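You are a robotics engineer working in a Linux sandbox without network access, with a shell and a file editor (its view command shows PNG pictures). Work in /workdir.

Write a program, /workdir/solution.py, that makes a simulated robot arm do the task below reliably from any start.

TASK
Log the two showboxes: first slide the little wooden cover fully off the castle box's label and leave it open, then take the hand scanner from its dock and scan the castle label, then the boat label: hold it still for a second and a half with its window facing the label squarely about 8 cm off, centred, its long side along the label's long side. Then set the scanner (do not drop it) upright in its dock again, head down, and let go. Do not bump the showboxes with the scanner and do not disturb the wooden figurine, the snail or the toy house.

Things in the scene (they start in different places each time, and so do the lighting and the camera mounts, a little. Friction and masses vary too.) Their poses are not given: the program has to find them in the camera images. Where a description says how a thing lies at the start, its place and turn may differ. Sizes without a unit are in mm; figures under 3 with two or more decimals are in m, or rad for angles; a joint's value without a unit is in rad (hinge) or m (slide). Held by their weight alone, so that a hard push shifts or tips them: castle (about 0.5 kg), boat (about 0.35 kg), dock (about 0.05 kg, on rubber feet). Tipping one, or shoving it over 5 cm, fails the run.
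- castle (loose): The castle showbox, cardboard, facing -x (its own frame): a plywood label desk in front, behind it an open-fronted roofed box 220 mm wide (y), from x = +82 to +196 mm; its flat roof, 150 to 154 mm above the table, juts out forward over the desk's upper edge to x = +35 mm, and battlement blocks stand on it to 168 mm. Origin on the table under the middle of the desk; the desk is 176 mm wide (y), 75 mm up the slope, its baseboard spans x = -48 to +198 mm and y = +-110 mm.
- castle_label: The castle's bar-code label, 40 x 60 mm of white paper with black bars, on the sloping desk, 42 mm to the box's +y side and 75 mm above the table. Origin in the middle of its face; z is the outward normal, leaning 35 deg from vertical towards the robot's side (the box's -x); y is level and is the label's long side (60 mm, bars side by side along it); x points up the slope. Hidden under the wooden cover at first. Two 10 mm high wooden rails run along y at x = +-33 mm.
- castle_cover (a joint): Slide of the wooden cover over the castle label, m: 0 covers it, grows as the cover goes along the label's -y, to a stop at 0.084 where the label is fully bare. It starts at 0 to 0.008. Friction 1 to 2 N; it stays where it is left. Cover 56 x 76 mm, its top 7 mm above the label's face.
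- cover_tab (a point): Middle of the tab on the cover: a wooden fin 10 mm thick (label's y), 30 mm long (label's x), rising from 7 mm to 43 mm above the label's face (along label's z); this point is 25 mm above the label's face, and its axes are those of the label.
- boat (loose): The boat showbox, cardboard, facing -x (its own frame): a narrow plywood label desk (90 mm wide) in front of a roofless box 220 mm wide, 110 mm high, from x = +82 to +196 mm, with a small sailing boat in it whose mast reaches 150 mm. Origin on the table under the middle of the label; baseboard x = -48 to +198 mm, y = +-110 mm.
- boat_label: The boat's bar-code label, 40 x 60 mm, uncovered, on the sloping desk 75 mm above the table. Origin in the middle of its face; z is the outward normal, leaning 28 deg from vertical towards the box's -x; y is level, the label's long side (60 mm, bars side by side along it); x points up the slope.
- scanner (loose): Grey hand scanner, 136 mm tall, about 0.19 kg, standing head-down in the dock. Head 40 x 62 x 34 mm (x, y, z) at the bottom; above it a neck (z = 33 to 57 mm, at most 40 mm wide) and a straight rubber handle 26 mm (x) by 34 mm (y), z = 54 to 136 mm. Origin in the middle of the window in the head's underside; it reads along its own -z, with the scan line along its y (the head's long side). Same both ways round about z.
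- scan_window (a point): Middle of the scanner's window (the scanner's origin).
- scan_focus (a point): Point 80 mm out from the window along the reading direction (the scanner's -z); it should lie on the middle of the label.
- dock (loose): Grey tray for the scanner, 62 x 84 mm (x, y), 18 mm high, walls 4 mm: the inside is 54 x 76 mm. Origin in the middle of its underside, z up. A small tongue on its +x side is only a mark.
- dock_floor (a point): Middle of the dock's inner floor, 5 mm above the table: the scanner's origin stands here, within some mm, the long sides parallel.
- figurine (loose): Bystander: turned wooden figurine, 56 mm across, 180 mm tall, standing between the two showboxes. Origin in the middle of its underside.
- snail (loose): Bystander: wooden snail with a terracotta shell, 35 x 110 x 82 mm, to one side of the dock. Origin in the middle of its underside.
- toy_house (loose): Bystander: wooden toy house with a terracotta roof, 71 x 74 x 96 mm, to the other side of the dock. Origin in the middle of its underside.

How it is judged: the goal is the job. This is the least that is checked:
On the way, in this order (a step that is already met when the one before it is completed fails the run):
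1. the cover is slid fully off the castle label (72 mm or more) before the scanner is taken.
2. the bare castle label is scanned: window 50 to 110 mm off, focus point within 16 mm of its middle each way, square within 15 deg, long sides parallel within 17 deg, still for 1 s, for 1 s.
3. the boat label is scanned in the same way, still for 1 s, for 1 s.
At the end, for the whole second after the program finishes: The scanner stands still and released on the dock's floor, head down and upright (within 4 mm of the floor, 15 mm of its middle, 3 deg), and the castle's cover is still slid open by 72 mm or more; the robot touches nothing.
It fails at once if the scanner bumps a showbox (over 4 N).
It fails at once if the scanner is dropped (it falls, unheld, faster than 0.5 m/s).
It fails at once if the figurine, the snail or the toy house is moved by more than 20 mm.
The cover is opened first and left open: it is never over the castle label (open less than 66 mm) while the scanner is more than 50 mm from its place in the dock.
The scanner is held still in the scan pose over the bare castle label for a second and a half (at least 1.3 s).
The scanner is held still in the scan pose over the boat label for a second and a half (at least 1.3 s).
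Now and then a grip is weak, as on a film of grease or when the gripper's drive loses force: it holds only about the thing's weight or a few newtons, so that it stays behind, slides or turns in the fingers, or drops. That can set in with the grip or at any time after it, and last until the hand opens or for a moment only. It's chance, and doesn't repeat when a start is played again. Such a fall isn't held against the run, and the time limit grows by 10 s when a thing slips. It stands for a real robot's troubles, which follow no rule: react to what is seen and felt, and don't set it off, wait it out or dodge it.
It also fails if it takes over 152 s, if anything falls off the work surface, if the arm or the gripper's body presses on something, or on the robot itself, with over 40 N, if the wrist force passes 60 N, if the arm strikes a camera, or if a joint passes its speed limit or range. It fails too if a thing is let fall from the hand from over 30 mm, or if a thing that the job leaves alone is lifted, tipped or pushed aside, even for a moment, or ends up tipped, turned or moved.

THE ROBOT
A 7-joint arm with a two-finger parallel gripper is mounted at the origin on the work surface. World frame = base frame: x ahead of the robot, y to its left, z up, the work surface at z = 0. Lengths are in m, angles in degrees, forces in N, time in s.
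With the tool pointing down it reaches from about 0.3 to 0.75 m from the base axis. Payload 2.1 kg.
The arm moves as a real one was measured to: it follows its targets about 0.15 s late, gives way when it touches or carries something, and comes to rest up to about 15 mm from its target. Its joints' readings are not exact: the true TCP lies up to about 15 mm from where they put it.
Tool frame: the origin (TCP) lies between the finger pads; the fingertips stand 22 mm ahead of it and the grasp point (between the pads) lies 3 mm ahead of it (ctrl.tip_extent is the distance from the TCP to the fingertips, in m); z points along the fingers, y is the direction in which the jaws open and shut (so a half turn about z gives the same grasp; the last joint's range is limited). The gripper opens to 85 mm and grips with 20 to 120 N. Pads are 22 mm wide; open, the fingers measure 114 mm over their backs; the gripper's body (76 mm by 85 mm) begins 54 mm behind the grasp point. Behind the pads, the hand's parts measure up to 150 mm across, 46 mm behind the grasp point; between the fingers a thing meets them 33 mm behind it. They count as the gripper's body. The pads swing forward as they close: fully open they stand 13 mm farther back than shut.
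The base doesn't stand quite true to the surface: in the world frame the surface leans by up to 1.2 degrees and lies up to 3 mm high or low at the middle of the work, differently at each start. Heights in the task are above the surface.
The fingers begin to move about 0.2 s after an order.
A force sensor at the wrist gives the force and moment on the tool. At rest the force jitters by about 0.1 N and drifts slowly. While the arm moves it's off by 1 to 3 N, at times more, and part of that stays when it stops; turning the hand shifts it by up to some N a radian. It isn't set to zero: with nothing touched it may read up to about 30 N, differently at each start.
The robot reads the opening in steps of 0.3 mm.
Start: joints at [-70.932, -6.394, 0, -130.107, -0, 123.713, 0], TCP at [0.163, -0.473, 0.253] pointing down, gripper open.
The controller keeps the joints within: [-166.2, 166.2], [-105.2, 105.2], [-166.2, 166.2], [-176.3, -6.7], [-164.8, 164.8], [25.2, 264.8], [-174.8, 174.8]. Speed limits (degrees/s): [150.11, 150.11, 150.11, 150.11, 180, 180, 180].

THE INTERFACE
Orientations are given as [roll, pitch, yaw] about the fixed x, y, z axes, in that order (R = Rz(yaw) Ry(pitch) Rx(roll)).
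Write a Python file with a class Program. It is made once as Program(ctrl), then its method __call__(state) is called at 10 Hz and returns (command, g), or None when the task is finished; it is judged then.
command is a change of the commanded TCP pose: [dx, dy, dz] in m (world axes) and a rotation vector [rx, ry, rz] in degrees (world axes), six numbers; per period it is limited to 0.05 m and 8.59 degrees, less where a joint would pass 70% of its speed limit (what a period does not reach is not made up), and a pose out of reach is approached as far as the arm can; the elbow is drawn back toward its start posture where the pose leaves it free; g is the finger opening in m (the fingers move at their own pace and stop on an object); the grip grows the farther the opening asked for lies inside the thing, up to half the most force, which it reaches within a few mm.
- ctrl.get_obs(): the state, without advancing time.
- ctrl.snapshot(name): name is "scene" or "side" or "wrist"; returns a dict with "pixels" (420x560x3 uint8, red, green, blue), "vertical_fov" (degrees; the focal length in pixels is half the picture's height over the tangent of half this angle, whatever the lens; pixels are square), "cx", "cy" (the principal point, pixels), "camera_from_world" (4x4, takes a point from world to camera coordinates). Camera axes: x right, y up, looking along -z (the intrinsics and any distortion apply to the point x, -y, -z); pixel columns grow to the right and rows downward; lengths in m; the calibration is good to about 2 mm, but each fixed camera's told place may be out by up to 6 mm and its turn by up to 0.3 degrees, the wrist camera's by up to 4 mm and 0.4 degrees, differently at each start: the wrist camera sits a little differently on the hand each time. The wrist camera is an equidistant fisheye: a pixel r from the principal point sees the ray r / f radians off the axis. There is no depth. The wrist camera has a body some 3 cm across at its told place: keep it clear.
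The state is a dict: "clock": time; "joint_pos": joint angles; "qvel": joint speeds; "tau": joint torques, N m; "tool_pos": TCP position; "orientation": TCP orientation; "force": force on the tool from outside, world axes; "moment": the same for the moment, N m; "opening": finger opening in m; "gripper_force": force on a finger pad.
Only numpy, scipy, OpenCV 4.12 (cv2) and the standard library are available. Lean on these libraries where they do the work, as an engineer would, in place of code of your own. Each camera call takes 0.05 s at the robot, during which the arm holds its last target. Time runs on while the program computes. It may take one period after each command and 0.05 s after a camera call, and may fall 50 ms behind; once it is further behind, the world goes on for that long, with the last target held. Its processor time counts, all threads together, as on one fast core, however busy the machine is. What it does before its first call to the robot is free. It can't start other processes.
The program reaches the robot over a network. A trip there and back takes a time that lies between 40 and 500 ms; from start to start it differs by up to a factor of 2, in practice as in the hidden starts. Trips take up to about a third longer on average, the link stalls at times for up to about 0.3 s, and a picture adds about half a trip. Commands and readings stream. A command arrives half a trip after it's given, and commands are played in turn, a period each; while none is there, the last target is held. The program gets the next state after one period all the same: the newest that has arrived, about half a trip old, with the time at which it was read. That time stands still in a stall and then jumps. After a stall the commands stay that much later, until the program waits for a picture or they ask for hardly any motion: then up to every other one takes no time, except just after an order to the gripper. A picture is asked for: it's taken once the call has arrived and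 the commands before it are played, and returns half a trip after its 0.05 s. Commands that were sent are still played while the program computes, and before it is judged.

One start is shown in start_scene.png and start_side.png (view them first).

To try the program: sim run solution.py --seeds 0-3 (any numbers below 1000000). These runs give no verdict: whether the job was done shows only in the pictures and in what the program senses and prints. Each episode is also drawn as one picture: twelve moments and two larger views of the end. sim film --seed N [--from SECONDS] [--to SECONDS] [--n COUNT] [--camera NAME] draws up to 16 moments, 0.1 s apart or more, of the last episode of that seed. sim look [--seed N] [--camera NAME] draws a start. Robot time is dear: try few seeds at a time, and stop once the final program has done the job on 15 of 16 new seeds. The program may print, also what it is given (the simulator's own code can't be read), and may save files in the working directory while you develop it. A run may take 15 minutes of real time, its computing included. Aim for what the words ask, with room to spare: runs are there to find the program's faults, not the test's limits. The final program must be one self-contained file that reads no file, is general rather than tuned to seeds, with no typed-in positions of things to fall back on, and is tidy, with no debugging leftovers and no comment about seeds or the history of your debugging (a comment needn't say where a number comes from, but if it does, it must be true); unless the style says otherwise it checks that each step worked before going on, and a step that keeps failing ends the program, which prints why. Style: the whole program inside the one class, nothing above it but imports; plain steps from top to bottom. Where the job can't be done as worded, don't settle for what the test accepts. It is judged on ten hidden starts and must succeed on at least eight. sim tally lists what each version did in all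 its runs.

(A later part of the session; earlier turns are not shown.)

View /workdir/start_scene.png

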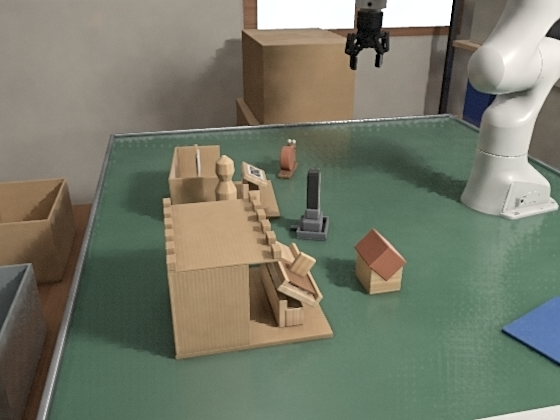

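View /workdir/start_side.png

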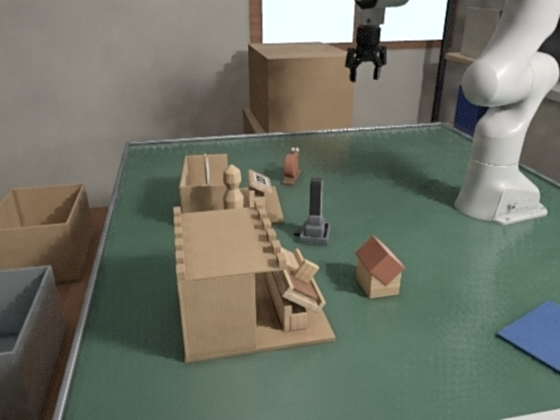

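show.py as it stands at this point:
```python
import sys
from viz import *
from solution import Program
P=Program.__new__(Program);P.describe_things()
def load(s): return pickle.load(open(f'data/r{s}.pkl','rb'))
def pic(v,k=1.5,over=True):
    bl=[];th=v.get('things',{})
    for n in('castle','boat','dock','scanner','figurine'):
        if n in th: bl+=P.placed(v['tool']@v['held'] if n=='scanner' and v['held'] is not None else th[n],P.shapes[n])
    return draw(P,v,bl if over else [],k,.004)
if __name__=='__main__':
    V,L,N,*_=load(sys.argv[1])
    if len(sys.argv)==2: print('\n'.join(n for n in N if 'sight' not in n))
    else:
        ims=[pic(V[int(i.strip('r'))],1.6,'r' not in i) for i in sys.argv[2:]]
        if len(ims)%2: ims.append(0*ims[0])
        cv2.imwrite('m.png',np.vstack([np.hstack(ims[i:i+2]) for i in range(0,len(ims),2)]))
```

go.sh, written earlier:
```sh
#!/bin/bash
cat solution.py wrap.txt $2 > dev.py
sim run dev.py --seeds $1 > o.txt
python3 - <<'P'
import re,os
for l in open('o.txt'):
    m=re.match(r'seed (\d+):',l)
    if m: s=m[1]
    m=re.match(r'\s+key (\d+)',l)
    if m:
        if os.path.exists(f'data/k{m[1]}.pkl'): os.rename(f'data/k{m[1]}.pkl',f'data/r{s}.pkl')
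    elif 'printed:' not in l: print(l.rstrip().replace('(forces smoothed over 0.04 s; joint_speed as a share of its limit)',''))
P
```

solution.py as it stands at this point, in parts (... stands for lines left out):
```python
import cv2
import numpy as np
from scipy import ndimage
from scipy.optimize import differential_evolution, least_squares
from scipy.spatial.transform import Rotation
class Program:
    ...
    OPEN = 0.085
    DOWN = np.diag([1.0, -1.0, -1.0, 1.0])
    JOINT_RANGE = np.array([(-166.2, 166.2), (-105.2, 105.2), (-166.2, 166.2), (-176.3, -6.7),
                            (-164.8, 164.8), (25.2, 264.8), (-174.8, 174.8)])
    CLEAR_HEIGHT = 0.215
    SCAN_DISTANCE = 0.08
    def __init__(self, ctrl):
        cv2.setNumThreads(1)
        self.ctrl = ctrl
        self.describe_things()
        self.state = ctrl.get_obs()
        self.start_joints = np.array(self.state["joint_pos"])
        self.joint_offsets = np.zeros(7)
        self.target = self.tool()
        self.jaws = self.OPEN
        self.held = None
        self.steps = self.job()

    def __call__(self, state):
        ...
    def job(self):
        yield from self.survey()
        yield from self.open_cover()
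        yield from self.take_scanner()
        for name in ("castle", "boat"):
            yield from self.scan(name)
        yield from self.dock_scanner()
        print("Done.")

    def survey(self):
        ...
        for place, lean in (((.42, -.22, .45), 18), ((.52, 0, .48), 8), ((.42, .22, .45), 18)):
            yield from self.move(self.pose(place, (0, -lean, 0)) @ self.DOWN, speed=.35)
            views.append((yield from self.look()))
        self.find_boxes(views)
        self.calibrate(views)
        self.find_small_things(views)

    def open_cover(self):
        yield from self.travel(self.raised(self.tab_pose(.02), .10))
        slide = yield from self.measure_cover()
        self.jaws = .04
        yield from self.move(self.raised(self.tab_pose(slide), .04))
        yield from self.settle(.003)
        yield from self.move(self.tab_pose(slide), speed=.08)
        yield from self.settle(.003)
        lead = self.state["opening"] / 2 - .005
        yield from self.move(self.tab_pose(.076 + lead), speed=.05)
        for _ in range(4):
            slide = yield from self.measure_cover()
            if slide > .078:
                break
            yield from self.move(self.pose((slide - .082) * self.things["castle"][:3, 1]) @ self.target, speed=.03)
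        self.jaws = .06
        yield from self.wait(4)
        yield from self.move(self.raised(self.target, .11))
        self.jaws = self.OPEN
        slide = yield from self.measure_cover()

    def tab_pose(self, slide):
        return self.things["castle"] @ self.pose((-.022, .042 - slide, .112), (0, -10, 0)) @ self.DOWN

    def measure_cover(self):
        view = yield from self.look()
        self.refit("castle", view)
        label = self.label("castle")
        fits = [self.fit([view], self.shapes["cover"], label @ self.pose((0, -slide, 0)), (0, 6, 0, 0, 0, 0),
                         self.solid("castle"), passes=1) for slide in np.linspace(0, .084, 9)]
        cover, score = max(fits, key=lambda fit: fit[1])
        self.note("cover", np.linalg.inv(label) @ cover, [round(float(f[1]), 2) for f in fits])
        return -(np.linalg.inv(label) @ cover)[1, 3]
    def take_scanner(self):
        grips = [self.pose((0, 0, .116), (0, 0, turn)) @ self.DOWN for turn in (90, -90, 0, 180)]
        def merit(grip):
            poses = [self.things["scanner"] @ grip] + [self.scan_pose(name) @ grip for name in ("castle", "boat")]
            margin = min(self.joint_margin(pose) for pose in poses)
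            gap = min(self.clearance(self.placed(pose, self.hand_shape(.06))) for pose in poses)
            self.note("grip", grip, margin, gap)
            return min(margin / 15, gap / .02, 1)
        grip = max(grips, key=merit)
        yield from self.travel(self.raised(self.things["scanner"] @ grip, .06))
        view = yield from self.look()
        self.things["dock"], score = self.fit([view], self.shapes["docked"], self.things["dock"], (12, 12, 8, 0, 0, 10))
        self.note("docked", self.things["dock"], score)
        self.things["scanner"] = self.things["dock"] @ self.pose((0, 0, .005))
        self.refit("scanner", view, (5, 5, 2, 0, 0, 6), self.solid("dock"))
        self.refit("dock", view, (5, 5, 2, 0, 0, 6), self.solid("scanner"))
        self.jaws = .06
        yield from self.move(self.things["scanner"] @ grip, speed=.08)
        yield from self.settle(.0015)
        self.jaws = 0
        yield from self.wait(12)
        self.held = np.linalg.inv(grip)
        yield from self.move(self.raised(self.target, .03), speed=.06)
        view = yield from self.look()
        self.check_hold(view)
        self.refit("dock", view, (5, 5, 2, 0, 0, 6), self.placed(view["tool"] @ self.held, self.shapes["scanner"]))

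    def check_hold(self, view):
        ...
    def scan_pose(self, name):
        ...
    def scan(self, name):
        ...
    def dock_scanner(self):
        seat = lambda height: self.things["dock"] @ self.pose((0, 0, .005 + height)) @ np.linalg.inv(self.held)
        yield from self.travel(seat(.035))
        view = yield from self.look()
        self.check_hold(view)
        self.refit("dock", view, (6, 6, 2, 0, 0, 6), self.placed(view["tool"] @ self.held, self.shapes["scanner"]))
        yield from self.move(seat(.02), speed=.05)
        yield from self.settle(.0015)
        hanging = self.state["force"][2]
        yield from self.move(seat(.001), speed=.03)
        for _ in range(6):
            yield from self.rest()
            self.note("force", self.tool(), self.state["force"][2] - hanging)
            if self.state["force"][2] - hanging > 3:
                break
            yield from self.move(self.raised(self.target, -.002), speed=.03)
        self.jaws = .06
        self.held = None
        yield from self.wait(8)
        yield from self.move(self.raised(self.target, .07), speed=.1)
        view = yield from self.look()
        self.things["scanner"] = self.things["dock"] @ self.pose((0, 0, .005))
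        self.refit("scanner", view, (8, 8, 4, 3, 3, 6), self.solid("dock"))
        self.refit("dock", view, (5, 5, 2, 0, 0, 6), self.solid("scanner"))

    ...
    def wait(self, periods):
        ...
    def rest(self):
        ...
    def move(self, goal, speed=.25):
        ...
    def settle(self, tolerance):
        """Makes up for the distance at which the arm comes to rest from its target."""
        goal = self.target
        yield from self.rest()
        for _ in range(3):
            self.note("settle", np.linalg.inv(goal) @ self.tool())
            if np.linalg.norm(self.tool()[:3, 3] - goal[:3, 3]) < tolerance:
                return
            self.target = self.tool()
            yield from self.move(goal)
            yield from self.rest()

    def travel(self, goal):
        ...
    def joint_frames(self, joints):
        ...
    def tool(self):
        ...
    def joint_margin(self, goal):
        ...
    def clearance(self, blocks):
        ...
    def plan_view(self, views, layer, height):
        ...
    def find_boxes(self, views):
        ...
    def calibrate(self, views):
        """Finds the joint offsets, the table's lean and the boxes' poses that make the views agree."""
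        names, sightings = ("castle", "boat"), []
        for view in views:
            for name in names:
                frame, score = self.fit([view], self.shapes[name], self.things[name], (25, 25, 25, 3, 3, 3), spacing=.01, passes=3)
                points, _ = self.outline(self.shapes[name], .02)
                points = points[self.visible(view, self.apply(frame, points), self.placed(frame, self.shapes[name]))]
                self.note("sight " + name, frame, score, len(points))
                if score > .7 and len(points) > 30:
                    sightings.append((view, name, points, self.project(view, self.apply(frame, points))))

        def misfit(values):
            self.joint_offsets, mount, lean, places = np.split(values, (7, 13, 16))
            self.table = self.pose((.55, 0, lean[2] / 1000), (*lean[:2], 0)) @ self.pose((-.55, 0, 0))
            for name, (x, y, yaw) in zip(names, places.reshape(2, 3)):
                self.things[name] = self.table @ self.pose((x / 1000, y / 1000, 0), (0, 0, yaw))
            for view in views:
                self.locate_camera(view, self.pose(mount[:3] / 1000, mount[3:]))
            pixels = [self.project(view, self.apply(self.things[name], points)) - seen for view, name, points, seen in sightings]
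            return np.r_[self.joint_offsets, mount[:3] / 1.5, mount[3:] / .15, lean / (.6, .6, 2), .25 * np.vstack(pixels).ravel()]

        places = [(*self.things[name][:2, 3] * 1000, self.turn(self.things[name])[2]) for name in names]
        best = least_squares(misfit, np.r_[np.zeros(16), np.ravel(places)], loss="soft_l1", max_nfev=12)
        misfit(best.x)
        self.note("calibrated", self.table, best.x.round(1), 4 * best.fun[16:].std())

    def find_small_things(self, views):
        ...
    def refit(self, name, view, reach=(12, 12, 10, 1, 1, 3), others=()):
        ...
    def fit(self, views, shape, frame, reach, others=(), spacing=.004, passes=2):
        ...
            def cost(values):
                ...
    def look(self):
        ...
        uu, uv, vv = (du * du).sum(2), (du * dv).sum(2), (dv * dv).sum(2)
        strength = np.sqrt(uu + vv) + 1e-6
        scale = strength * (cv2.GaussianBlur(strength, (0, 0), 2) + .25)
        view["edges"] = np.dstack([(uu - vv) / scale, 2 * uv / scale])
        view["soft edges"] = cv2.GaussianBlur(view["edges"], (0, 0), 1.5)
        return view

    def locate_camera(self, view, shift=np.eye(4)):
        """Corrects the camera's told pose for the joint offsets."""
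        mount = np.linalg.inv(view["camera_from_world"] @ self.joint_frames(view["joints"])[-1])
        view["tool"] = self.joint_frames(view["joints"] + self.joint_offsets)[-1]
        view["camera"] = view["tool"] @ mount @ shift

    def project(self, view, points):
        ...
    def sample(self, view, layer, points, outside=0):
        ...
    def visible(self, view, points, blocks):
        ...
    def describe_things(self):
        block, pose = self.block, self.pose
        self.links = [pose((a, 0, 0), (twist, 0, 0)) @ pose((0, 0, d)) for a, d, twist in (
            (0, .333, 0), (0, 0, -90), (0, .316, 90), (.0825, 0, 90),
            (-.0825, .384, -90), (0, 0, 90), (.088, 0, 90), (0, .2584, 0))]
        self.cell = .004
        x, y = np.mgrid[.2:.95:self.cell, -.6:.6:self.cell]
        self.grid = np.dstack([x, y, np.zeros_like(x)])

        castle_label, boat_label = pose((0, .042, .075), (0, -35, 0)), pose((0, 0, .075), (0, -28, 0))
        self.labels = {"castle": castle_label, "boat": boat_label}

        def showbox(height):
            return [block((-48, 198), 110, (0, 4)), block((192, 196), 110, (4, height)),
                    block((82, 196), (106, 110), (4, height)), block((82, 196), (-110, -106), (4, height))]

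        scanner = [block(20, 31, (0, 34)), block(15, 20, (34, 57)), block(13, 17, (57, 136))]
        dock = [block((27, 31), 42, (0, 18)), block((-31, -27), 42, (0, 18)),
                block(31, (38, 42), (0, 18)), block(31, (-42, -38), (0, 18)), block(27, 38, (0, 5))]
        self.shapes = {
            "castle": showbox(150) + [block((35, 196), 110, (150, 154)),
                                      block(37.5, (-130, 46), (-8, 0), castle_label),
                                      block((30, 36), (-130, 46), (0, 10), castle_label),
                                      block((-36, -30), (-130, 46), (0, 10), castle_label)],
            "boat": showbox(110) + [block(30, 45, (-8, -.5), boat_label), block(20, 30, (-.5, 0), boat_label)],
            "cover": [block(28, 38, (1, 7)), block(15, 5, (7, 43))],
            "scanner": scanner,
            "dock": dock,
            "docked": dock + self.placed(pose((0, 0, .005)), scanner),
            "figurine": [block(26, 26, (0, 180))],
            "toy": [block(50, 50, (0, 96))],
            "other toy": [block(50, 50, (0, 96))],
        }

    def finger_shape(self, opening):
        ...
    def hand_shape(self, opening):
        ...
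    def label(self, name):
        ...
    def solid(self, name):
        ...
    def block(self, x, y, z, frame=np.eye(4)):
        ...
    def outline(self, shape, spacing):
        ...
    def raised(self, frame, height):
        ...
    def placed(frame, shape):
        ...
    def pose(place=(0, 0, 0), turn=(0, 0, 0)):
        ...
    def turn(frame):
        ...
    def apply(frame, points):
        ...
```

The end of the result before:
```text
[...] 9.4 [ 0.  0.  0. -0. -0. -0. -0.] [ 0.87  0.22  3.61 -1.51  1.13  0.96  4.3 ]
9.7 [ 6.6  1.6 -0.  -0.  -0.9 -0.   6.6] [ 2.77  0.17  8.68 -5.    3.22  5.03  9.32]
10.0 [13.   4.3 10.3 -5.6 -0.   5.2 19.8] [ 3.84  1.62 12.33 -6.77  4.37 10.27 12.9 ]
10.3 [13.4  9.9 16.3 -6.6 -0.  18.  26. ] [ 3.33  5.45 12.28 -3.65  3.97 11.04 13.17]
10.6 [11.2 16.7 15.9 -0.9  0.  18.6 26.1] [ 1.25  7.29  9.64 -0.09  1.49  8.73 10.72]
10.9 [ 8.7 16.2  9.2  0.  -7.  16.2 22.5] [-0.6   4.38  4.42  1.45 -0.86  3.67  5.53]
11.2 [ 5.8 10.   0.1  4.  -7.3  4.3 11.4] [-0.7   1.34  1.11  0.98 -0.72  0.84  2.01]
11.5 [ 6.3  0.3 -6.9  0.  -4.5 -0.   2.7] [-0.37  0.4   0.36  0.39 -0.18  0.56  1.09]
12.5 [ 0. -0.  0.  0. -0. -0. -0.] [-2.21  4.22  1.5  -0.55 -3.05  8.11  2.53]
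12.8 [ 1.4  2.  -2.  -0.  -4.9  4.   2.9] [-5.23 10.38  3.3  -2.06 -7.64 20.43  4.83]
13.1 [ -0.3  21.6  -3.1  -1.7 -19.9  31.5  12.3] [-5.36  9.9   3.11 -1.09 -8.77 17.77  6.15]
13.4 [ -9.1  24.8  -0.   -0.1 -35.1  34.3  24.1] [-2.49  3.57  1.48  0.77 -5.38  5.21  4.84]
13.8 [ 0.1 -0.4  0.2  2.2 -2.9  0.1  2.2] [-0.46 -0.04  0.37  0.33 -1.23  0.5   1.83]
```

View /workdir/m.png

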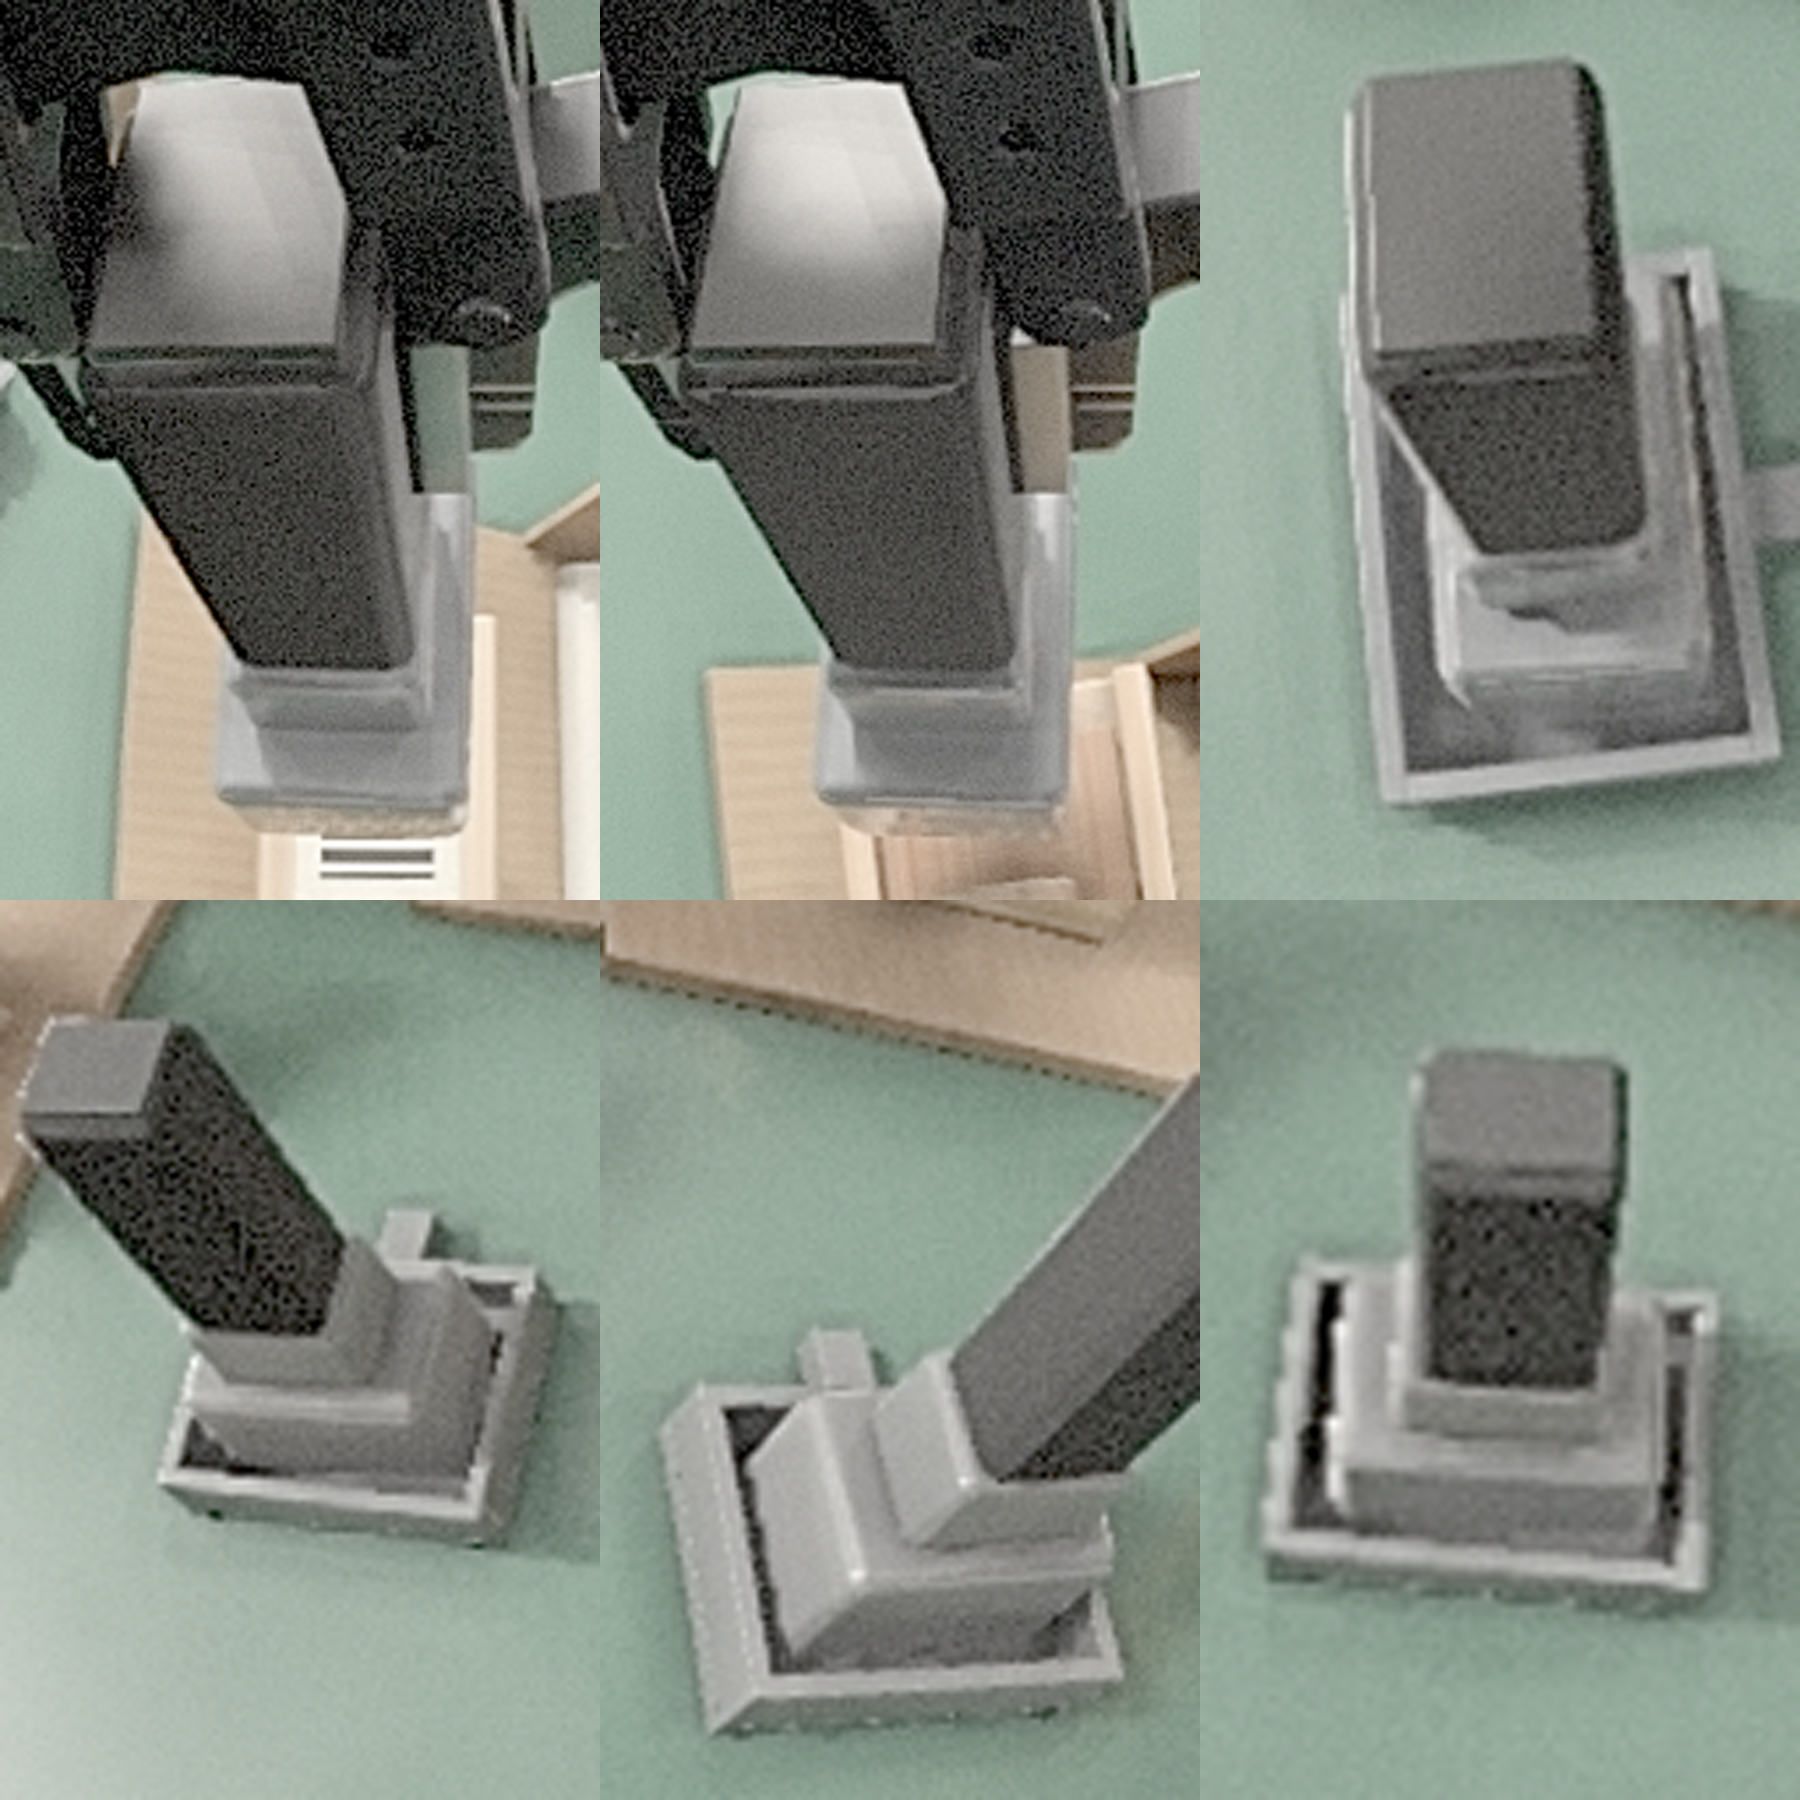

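```bash
cd /workdir; cat > t5.py <<'E'
from show import *
np.set_printoptions(precision=2)
A=[];b=[]
for f in ['close4','sv5']:
  pics,lg=pickle.load(open(f'data/{f}.pkl','rb'))
  for pc in pics:
    if pc['name']!='wrist': continue
    st=pc['st'];h=[l for l in lg if l[0]['clock']<st['clock']-.2];_,p,r=h[-1]
    s=np.zeros(7)
    for l in h: s=np.where(abs(l[0]['qvel'])>.5,np.sign(l[0]['qvel']),s)
    T=P.pose(p,np.degrees(r));F=P.joint_frames(st['joint_pos']);t=F[-1];ax=F[:-1,:3,2]
    J=np.c_[np.cross(ax,t[:3,3]-F[:-1,:3,3]),ax].T
    e=np.r_[p-t[:3,3],np.radians(P.turn(T@np.linalg.inv(t)))]
    w=np.array([3,3,3,1,1,1]);A.append(w[:,None]*J*s);b.append(w*np.degrees(e));print(s,np.degrees(np.linalg.pinv(J)@e))
A=np.vstack(A);b=np.concatenate(b)
from scipy.optimize import least_squares
r=least_squares(lambda d:A@d-b,np.zeros(7),loss='cauchy',f_scale=.08);print(r.x);print(r.fun.reshape(-1,6),b.std())
E
python3 t5.py
cat >> show.py <<'E'
def prep(v):
    class C:
        def snapshot(s,n): return v
        def get_obs(s): return v['st']
    P.ctrl=C();P.jaws=0;P.held=None;P.state=v['st'];P.joint_offsets=np.zeros(7)
    g=P.look()
    try:
        while 1: next(g)
    except StopIteration as e: return {**e.value,**v}
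E
cat > t6.py <<'E'
from show import *
V,L,N,dq,tab=load(6);V=[prep(v) for v in V]
b=P.block
for r,cap in((0,0),(.5,1),(.8,1),(1.1,1)):
  for nx in (15,16):
    sh=[b(20-r,31-r,(r,34-r)),b(nx-r,20-r,(34-r,57-r)),b(13-r,17-r,(57-r,133-r if cap else 136))]+([b(11,15,(133,136))] if cap else [])
    P.finger_shape=lambda o:[b(11,(s*o*500+s,s*(o*500+14)),(-30,21)) for s in(-1,1)]
    print(r,nx)
    for i in (7,8,11,12):
        v=V[i];T,s=P.fit([v],sh,v['tool']@P.pose((0,0,.11))@P.DOWN@P.pose(turn=(0,0,90)),(6,6,12,3,2,2),spacing=.002,passes=3);print('  ',fmt(np.linalg.inv(v['tool'])@T),round(s,2))
    for i in (6,13):
        v=V[i];G=v['things']['scanner'].copy();G[2,3]=.005;T,s=P.fit([v],sh,G,(8,8,12,0,0,6),spacing=.002,passes=3);D,s2=P.fit([v],P.shapes['dock'],G,(8,8,12,0,0,6),P.placed(T,sh),spacing=.002,passes=3);print('  ',fmt(T),round(s,2),fmt(D),round(s2,2))
E
OMP_NUM_THREADS=1 python3 t6.py
```

```text
[ 1.  1. -1. -1.  1.  1. -1.] [ 0.11 -0.05  0.08 -0.38 -0.06  1.27 -0.5 ]
[ 1. -1. -1.  1. -1. -1.  1.] [-0.37  0.31  0.33  0.67 -0.23 -1.49  1.04]
[ 1.  1. -1.  1. -1.  1.  1.] [-0.37  0.51  0.39  0.36 -0.25  0.64  1.15]
[-1.  1. -1.  1. -1.  1.  1.] [-0.32  0.06  0.28  0.15 -0.76  0.4   1.53]
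[ 1. -1.  1.  1.  1. -1. -1.] [ 0.28  0.59 -0.35  1.16  0.08 -1.96 -0.85]
[ 1.  1.  1.  1. -1. -1.  1.] [-0.2   0.77  0.36  1.37 -0.82 -2.11  1.52]
[ 1. -1.  1. -1.  1.  1.  1.] [-0.26 -0.26  0.24 -0.75 -0.04  1.48  0.93]
[ 0.01  0.15 -0.03  0.09  0.27  0.78  1.13]
[[-0.02  0.02 -0.01  0.36  0.12  0.39]
 [-0.02  0.   -0.03  0.05 -0.61 -0.03]
 [-0.14 -0.07  0.2   0.12 -0.23  0.05]
 [ 0.01  0.29 -0.03  0.39 -0.01  0.19]
 [-0.08  0.06 -0.19 -0.59 -0.65 -0.  ]
 [ 0.02 -0.01 -0.49  0.35 -0.71  0.05]
 [-0.2   0.3   0.65  0.46  0.28 -0.16]] 0.6307560824099441
0 15
   [  -5.9    0.3  103.8 -179.6    0.3  -89.6] 0.66
   [  -4.1   -2.4  113.8 -178.    -0.4  -88.8] 0.69
   [  -4.    -2.1  116.9 -177.9   -0.4  -89.5] 0.79
   [ -1.1  -4.1 106.8 178.6   1.8 -92. ] 0.65
   [ 507.1 -128.    -9.5    0.1    0.2  -35.2] 0.76 [ 499.3 -133.3    4.6    0.1    0.2  -33.7] 0.97
   [ 505.4 -136.8   -1.7    0.2    2.1  -33.3] 0.7 [ 501.4 -135.2    4.     0.2    2.1  -35.1] 0.79
0 16
   [ -0.9  -1.3 105.7 178.2   0.5 -92.6] 0.59
   [  -4.5   -2.2  111.9 -178.2   -0.1  -87.8] 0.64
   [  -4.5   -1.9  114.7 -177.7   -0.6  -89.8] 0.73
   [  -5.9    2.   103.3 -179.8   -0.5  -89.8] 0.71
   [ 507.3 -128.3   -9.     0.1    0.2  -35.5] 0.79 [ 499.3 -133.3    4.6    0.1    0.2  -33.6] 0.97
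   [ 505.3 -137.    -1.     0.2    2.1  -33.1] 0.68 [ 501.3 -135.3    4.3    0.2    2.1  -35.2] 0.8
0.5 15
   [  -5.1   -0.6  113.3 -177.9   -1.1  -91.4] 0.59
   [  -5.5   -1.9  105.8 -178.9   -0.1  -89.3] 0.65
   [  -6.3   -1.4  106.3 -178.1   -0.3  -89.7] 0.71
   [  -3.7   -2.3  106.2 -179.4    0.1  -91. ] 0.61
   [ 506.4 -129.9   -1.8    0.1    0.2  -35.4] 0.74 [ 499.3 -133.3    4.3    0.1    0.2  -33.7] 0.97
   [ 504.8 -138.9    5.9    0.2    2.1  -33.4] 0.69 [ 501.4 -135.3    4.5    0.2    2.1  -35.1] 0.79
0.5 16
   [  -5.6    0.6  112.6 -177.1   -2.1  -91. ] 0.57
   [  -6.2   -2.   105.8 -178.2   -0.1  -89.1] 0.61
   [  -6.3   -1.4  106.3 -178.1   -0.4  -89.6] 0.66
   [  -3.7   -2.   107.1 -178.3   -0.6  -90.8] 0.52
   [ 506.5 -130.1   -1.1    0.1    0.2  -35.7] 0.75 [ 499.3 -133.3    4.6    0.1    0.2  -33.6] 0.97
   [ 504.8 -138.9    5.9    0.2    2.1  -33.4] 0.66 [ 501.4 -135.3    4.5    0.2    2.1  -35.1] 0.79
0.8 15
   [  -5.9   -0.4  109.8 -178.4   -0.9  -91.4] 0.58
   [  -5.9   -1.8  104.8 -179.3    0.   -89.2] 0.69
   [  -6.5   -1.1  105.9 -178.8   -0.3  -89.7] 0.73
   [  -4.8   -2.   105.3 -179.2    0.1  -91.3] 0.59
   [ 506.  -130.9    0.5    0.1    0.2  -35.3] 0.7 [ 499.2 -133.3    4.3    0.1    0.2  -33.7] 0.97
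   [ 504.5 -140.     8.2    0.2    2.1  -33.5] 0.69 [ 501.4 -135.2    4.3    0.2    2.1  -35.1] 0.78
0.8 16
   [  -6.1    0.7  107.  -178.1   -1.7  -91.3] 0.58
   [  -6.    -1.7  104.7 -179.3   -0.   -89. ] 0.64
   [  -7.    -1.1  104.1 -178.4   -0.3  -89.7] 0.68
   [  -2.1   -1.8  106.5 -180.    -0.5  -91. ] 0.53
   [ 506.2 -131.1    1.     0.1    0.2  -35.7] 0.72 [ 499.3 -133.2    4.4    0.1    0.2  -33.6] 0.97
   [ 504.4 -139.8    8.2    0.2    2.1  -33.2] 0.65 [ 501.4 -135.2    4.2    0.2    2.1  -35.1] 0.79
1.1 15
   [  -6.9    0.1  104.8 -178.9   -0.8  -91.7] 0.61
   [  -6.6   -1.5  102.8 -179.5    0.1  -89.2] 0.7
   [  -7.    -1.1  102.8 -179.4    0.1  -89.3] 0.74
   [  -6.6   -1.2  106.2 -178.8   -0.1  -90.6] 0.63
   [ 504.9 -133.7    1.8    0.1    0.2  -35.6] 0.73 [ 499.3 -133.3    4.4    0.1    0.2  -33.7] 0.94
   [ 504.1 -141.1   10.1    0.2    2.1  -33.2] 0.69 [ 501.4 -135.2    4.3    0.2    2.1  -35.1] 0.78
1.1 16
   [  -7.4    0.8  104.  -178.4   -1.4  -91.7] 0.61
   [  -6.7   -1.4  102.8 -179.4    0.   -89.3] 0.64
   [  -7.1   -1.   102.1 -179.5    0.1  -89. ] 0.68
   [  -3.2   -1.6  106.4 -179.5   -0.8  -91.9] 0.52
   [ 505.  -133.9    2.4    0.1    0.2  -35.7] 0.77 [ 499.3 -133.3    4.2    0.1    0.2  -33.6] 0.94
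   [ 504.2 -140.     8.3    0.2    2.1  -34.7] 0.67 [ 501.4 -135.3    4.4    0.2    2.1  -35.2] 0.79
```

```bash
cd /workdir; cat > ed.py <<'E'
import re
def src(): return open('solution.py').read()
def rep(a,b):
    s=src();assert s.count(a)==1,(s.count(a),a);open('solution.py','w').write(s.replace(a,b))
def meth(name,new):
    s=src();m=re.search(r'    def %s\(.*?\n(?=\n    (def |# ----|@))'%name,s,re.S);assert m,name
    open('solution.py','w').write(s[:m.start()]+(new.strip('\n')+'\n' if new else '')+s[m.end()+(not new):])
E
python3 - <<'E'
from ed import *
meth('open_cover','''
    def open_cover(self):
        yield from self.travel(self.raised(self.tab_pose(.02), .10))
        slide = yield from self.measure_cover()
        self.jaws = .045
        yield from self.move(self.raised(self.tab_pose(slide), .035))
        yield from self.settle(.005)
        yield from self.move(self.tab_pose(slide), speed=.08)
        yield from self.settle(.003)
        unloaded = self.state["force"][2]
        self.jaws = 0
        yield from self.wait(10)
        for _ in range(4):
            yield from self.move(self.raised(self.target, -.006), speed=.03)
            yield from self.rest()
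            self.note("press", self.tool(), self.state["force"][2] - unloaded)
            if self.state["force"][2] - unloaded > 8:
                break
        yield from self.move(self.pose((slide - .084) * self.things["castle"][:3, 1]) @ self.target, speed=.05)
        yield from self.rest()
        self.note("slid", np.linalg.inv(self.tab_pose(0)) @ self.tool(), self.state["force"][2] - unloaded)
        yield from self.move(self.raised(self.target, self.tool()[2, 3] - self.target[2, 3]))
        self.jaws = .045
        yield from self.wait(6)
        yield from self.move(self.raised(self.target, .10))
        self.jaws = self.OPEN
        slide = yield from self.measure_cover()
''')
rep("self.things[\"dock\"], (12, 12, 8, 0, 0, 10))","self.things[\"dock\"], (10, 10, 0, 0, 0, 12))")
s=src().replace("(5, 5, 2, 0, 0, 6)","(6, 6, 0, 0, 0, 6)").replace("(6, 6, 2, 0, 0, 6)","(8, 8, 0, 0, 0, 6)");open('solution.py','w').write(s)
rep("scanner = [block(20, 31, (0, 34)), block(15, 20, (34, 57)), block(13, 17, (57, 136))]","# The scanner's edges are rounded, so its blocks are a little smaller than its sizes.\n        scanner = [block(19.3, 30.3, (.7, 33.3)), block(14.3, 19.3, (33.3, 56.3)),\n                   block(12.3, 16.3, (56.3, 132.5)), block(11, 15, (132.5, 136))]")
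rep("def locate_camera(self, view, shift=np.eye(4)):","def locate_camera(self, view):")
rep("@ mount @ shift","@ mount @ self.mount_error")
rep("            for view in views:\n                self.locate_camera(view, self.pose(mount[:3] / 1000, mount[3:]))","            self.mount_error = self.pose(mount[:3] / 1000, mount[3:])\n            for view in views:\n                self.locate_camera(view)")
rep("        self.target = self.tool()\n        self.jaws","        self.mount_error = np.eye(4)\n        self.target = self.tool()\n        self.jaws")
rep("yield from self.move(self.raised(self.target, -.002), speed=.03)","yield from self.move(self.raised(self.target, -.004), speed=.03)")
w=open('wrap.txt').read().replace("s.jaws,s.tool()))","s.jaws,s.tool(),None if r is None else r[0]))");open('wrap.txt','w').write(w)
E
./go.sh 5-6; python3 show.py 5;python3 show.py 6
```

```text
seed 5: ran (92.58 s, 3.63 s of it while the program computed)
  peaks : {'wrist_N': 14.75, 'joint_speed': 0.39}
    Done.
seed 6: ran (94.94 s, 3.73 s of it while the program computed)
  peaks : {'wrist_N': 15.52, 'joint_speed': 0.42}
    Done.
seed 5 drawn, picture: /workdir/pics/film_13_5.png
seed 6 drawn, picture: /workdir/pics/film_13_6.png
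2 run
8.5 #2 box [ 544. -188.    0.    0.    0.   -8.] [0.95, 0.49]
8.5 #2 box [632. 280.   0.   0.   0. -12.] [0.6, 0.95]
8.5 #2 calibrated [ 0.   0.  -3.   0.5 -0.2 -0. ] [  -0.     0.3    0.1    0.1    1.4   -0.2    0.1   -0.2   -1.1    1.1   -0.1    0.1    0.     0.5   -0.2   -1.2  532.7 -172.6   -7.   624.2  294.9  -14.1] 0.469
8.5 #2 dock [544.   36.   -0.9   0.5  -0.2  -0. ] 0.542 0.0
8.5 #2 toy [404.  288.    0.9   0.5  -0.2  -0. ] 0.598 0.558
8.5 #2 other toy [ 460.  -384.    -4.9    0.5   -0.2   -0. ] 0.558 0.0
8.5 #2 figurine [652.   -8.   -0.9   0.5  -0.2  -0. ] 0.544 0.211
8.5 #2 dock [551.6  37.4  -0.2   0.5  -0.2  -4.9] [0.24, 0.55, 0.55, 0.28]
15.2 #3 refit castle [ 1.  -0.3 -0.7  0.  -0.2  0.2] 0.941
15.2 #3 cover [0.  0.3 0.  0.  0.  0. ] [0.53, 0.18, 0.17, 0.26, 0.24, 0.15, -0.03, 0.05, 0.07]
18.3 #3 settle [-3.5 -0.9  4.8  0.3 -1.2  1.6]
19.4 #3 settle [ 1.9 -0.3  1.   0.2 -0.   0.5]
21.1 #3 settle [-0.5  0.4 -2.3 -0.1 -0.1  0.2]
23.4 #3 press [ 515.2 -129.5  111.1 -179.4  -10.4   -7.1] 6.116
24.7 #3 press [ 515.4 -129.5  110.8 -179.4  -10.6   -7. ] 13.342
28.2 #3 slid [-0.8 83.7 -1.4 -0.5  1.7  0.1] 10.501
31.4 #4 refit castle [-0.2  0.5 -0.2 -0.   0.  -0.4] 0.889
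31.4 #4 cover [  0. -84.  -0.   0.   0.  -0.] [0.32, 0.31, 0.23, 0.43, 0.43, 0.28, 0.15, 0.29, 0.66]
31.4 #4 grip [  0.   0. 116. 180.   0.  90.] 5.644 0.004
31.4 #4 grip [  0.   0. 116. 180.   0. -90.] 5.732 0.004
31.4 #4 grip [  0.   0. 116. 180.   0.   0.] 5.685 0.029
31.4 #4 grip [  0.   0. 116. 180.   0. 180.] -24.417 0.029
36.0 #5 docked [550.8  37.9  -0.2   0.5  -0.2  -2.9] 0.641
36.0 #5 refit scanner [ 1.2  0.6  0.   0.   0.  -0.6] 0.762
36.0 #5 refit dock [-3.3 -0.7  0.   0.   0.  -1.7] 0.871
39.4 #5 settle [-1.2 -2.4 -2.7  0.9 -0.1 -0.4]
40.7 #5 settle [-0.7 -0.5 -1.4  0.4 -0.1 -0.7]
42.0 #5 settle [-0.4  0.   0.1  0.   0.  -0.4]
45.5 #6 held [  -0.1   -0.6  112.1 -179.6    0.3    1.2] 0.642
45.5 #6 refit dock [ 5.8  0.2  0.  -0.   0.  -0.2] 0.825
51.0 #7 held [ -0.7  -0.1 119.  179.5  -0.7   1.4] 0.648
51.0 #7 refit castle [ 3.2  2.2 -1.5  0.3 -1.2 -0. ] 0.819
51.0 #7 aim [ -4.8 -12.3  69.4  -3.1   2.8  -1.9]
52.7 #7 settle [-2.3  8.3  9.1 -2.2 -0.8  1.7]
54.0 #7 settle [ 2.3  0.5 -0.9 -0.2  1.1  0.2]
56.9 #8 held [  -0.7   -0.7  119.  -180.    -0.8    0.3] 0.622
56.9 #8 refit castle [-1.   0.6  0.3  0.8  0.4  0.6] 0.798
56.9 #8 aim [ 4.3  1.7 79.8 -0.7 -1.5  0.9]
63.5 #9 held [  -1.2   -1.5  116.5 -178.7   -0.4    0.9] 0.651
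63.5 #9 refit boat [ 0.1 -0.4  4.9  0.2 -1.2  0.3] 0.97
63.5 #9 aim [-2.5  4.2 79.7  0.5  0.8  1.4]
66.2 #9 settle [-2.4 -5.5  0.  -0.   0.3 -2.2]
68.7 #9 settle [ 4.  -0.4  0.  -0.5  1.  -0.5]
69.9 #9 settle [ 0.9  0.4  0.  -0.5  0.2  0.4]
72.8 #10 held [  -1.    -0.9  114.7 -179.8   -0.7    1.8] 0.639
72.8 #10 refit boat [ 1.6 -0.2 -1.4 -0.1 -0.5 -0. ] 0.967
72.8 #10 aim [ 2.3 -2.3 83.5 -1.5  0.5 -1.4]
79.0 #11 held [   1.2   -1.   113.2 -179.1    1.4   -0.3] 0.697
79.0 #11 refit dock [-0.1 -0.1  0.  -0.   0.   0.1] 0.762
82.0 #11 settle [-8.1 -0.8 -4.5  1.8  0.   0.2]
83.2 #11 settle [ 0.1 -1.9  0.7  0.8  0.   0.3]
84.3 #11 settle [ 1.1 -0.4  0.1  0.   0.2  0. ]
86.1 #11 force [554.   36.2 122.1 179.4   1.7  -5. ] 1.85
87.4 #11 force [554.   36.2 122.  179.4   1.7  -5. ] 5.218
90.9 #12 refit scanner [-1.4 -0.6 -3.   0.4  0.2  1.6] 0.795
90.9 #12 refit dock [ 0.1 -0.1  0.   0.   0.  -0.2] 0.862
8.6 #2 box [ 664. -276.    0.    0.    0.   -4.] [0.59, 1.0]
8.6 #2 box [556. 272.   0.   0.   0.   0.] [1.1, 0.51]
8.6 #2 calibrated [ 0.  -0.   2.2  0.2  0.1  0. ] [   0.     0.4    0.1   -0.4    1.6    0.1   -0.    -0.     0.1   -0.9   -0.    -0.    -0.     0.2    0.1    1.3  544.   287.7   -3.6  638.9 -251.3   -5. ] 0.297
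8.6 #2 dock [ 504.  -132.     1.     0.2    0.1    0. ] 0.551 0.004
8.6 #2 toy [ 452.  -292.     0.6    0.2    0.1    0. ] 0.566 0.559
8.6 #2 other toy [392.  264.    2.3   0.2   0.1   0. ] 0.559 0.0
8.6 #2 figurine [568.  -12.    1.2   0.2   0.1   0. ] 0.627 0.142
8.6 #2 dock [ 507.5 -133.     3.2    0.1    0.2  -34.6] [0.52, 0.55, 0.2, 0.26]
14.3 #3 refit castle [-1.3 -1.4  0.2 -0.7  0.8 -0.4] 1.024
14.3 #3 cover [ 0.  -3.1 -0.   0.   0.   0. ] [0.88, 0.58, 0.28, 0.58, 0.5, 0.55, 0.13, 0.21, 0.36]
17.4 #3 settle [-9.2  2.1  7.7 -0.2 -1.5 -0.2]
19.0 #3 settle [ 1.2 -1.   0.9 -0.  -0.1  0. ]
20.7 #3 settle [ 1.9 -0.4 -1.4 -0.2 -0.2 -0.2]
23.0 #3 press [527.4 328.1 116.1 179.1  -9.1  -3.8] 5.899
24.3 #3 press [527.3 329.2 115.9 179.3  -9.3  -3.8] 11.305
27.7 #3 slid [ 2.6 76.3 -0.3 -0.2  0.6  1.1] 13.006
30.8 #4 refit castle [ 2.1 -1.1 -0.2  0.   0.2 -1.1] 1.027
30.8 #4 cover [  0.  -76.9   0.    0.    0.    0. ] [0.35, 0.25, 0.25, 0.42, 0.4, 0.3, 0.41, 0.79, 0.58]
30.8 #4 grip [  0.   0. 116. 180.   0.  90.] 38.055 0.043
30.8 #4 grip [  0.   0. 116. 180.   0. -90.] -1.477 0.043
30.8 #4 grip [  0.   0. 116. 180.   0.   0.] 38.047 0.029
30.8 #4 grip [  0.   0. 116. 180.   0. 180.] -46.193 0.029
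36.2 #5 docked [ 505.1 -132.1    3.2    0.1    0.2  -34.2] 0.755
36.2 #5 refit scanner [-0.   0.3  0.   0.   0.  -1. ] 0.671
36.2 #5 refit dock [-4.2 -4.1  0.   0.   0.   0.4] 1.115
39.9 #5 settle [ 6.8 -1.5 -3.5  2.2  1.6  1.8]
41.1 #5 settle [2.3 0.4 2.2 0.4 0.8 0.2]
42.3 #5 settle [ 0.4  1.5  1.9  0.1  0.1 -0.9]
46.9 #6 held [  -1.1   -2.2  108.9 -178.3   -1.5   88.7] 0.706
46.9 #6 refit dock [ 3.   0.4  0.   0.   0.  -1.3] 0.794
54.1 #7 held [ -3.9  -2.1 116.4 179.1  -0.4  91.2] 0.824
54.1 #7 refit castle [-3.2  1.4 -1.3  0.  -0.3 -0.1] 0.945
54.1 #7 aim [ -1.7 -16.   72.7  -4.2  -0.7  -1.6]
57.1 #7 settle [-4.4 -3.9  2.7 -0.2 -1.6  1. ]
59.6 #7 settle [-1.2 -0.8  0.2 -0.  -0.2  0.1]
62.5 #8 held [ -3.1  -1.7 120.3 179.1  -0.1  90.1] 0.823
62.5 #8 refit castle [-0.2 -0.3  0.3  0.   0.  -0. ] 0.941
62.5 #8 aim [-1.   0.3 76.   0.  -0.2  0.9]
69.9 #9 held [ -2.2  -2.9 122.1 178.4   0.1  86.9] 0.761
69.9 #9 refit boat [-4.5 -0.9 -2.5 -0.3 -0.1 -0.2] 0.956
69.9 #9 aim [ 5.7  7.8 82.4  1.5 -0.7  3.2]
72.7 #9 settle [ 1.8  1.9 -3.2 -0.8  1.6 -1.1]
75.2 #9 settle [ 2.4 -0.4  0.3 -0.1  1.1 -0.1]
78.0 #10 held [ -0.9  -3.4 121.4 179.2  -0.1  86.6] 0.781
78.0 #10 refit boat [ 0.3  0.3 -0.3 -0.1 -0.2 -0. ] 0.962
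78.0 #10 aim [-0.2  5.  81.   1.8  0.2  0.4]
83.5 #11 held [   1.    -4.9  116.7 -177.8   -2.5   86.5] 0.657
83.5 #11 refit dock [ 0.3 -0.6  0.   0.   0.   0.1] 0.698
85.5 #11 settle [ 1.5 -3.8 -2.6  1.3  0.  -0.7]
86.6 #11 settle [-0.7 -0.1  0.2  0.  -0.1 -0. ]
88.5 #11 force [ 503.4 -133.1  126.3  177.5    2.2   51.4] 1.523
89.7 #11 force [ 503.4 -133.2  126.1  177.4    2.2   51.4] 4.548
93.2 #12 refit scanner [ 3.1 -3.7 -4.9 -0.7  0.9 -3.8] 0.752
93.2 #12 refit dock [-0.6  0.7  0.   0.   0.  -0.5] 0.919
```

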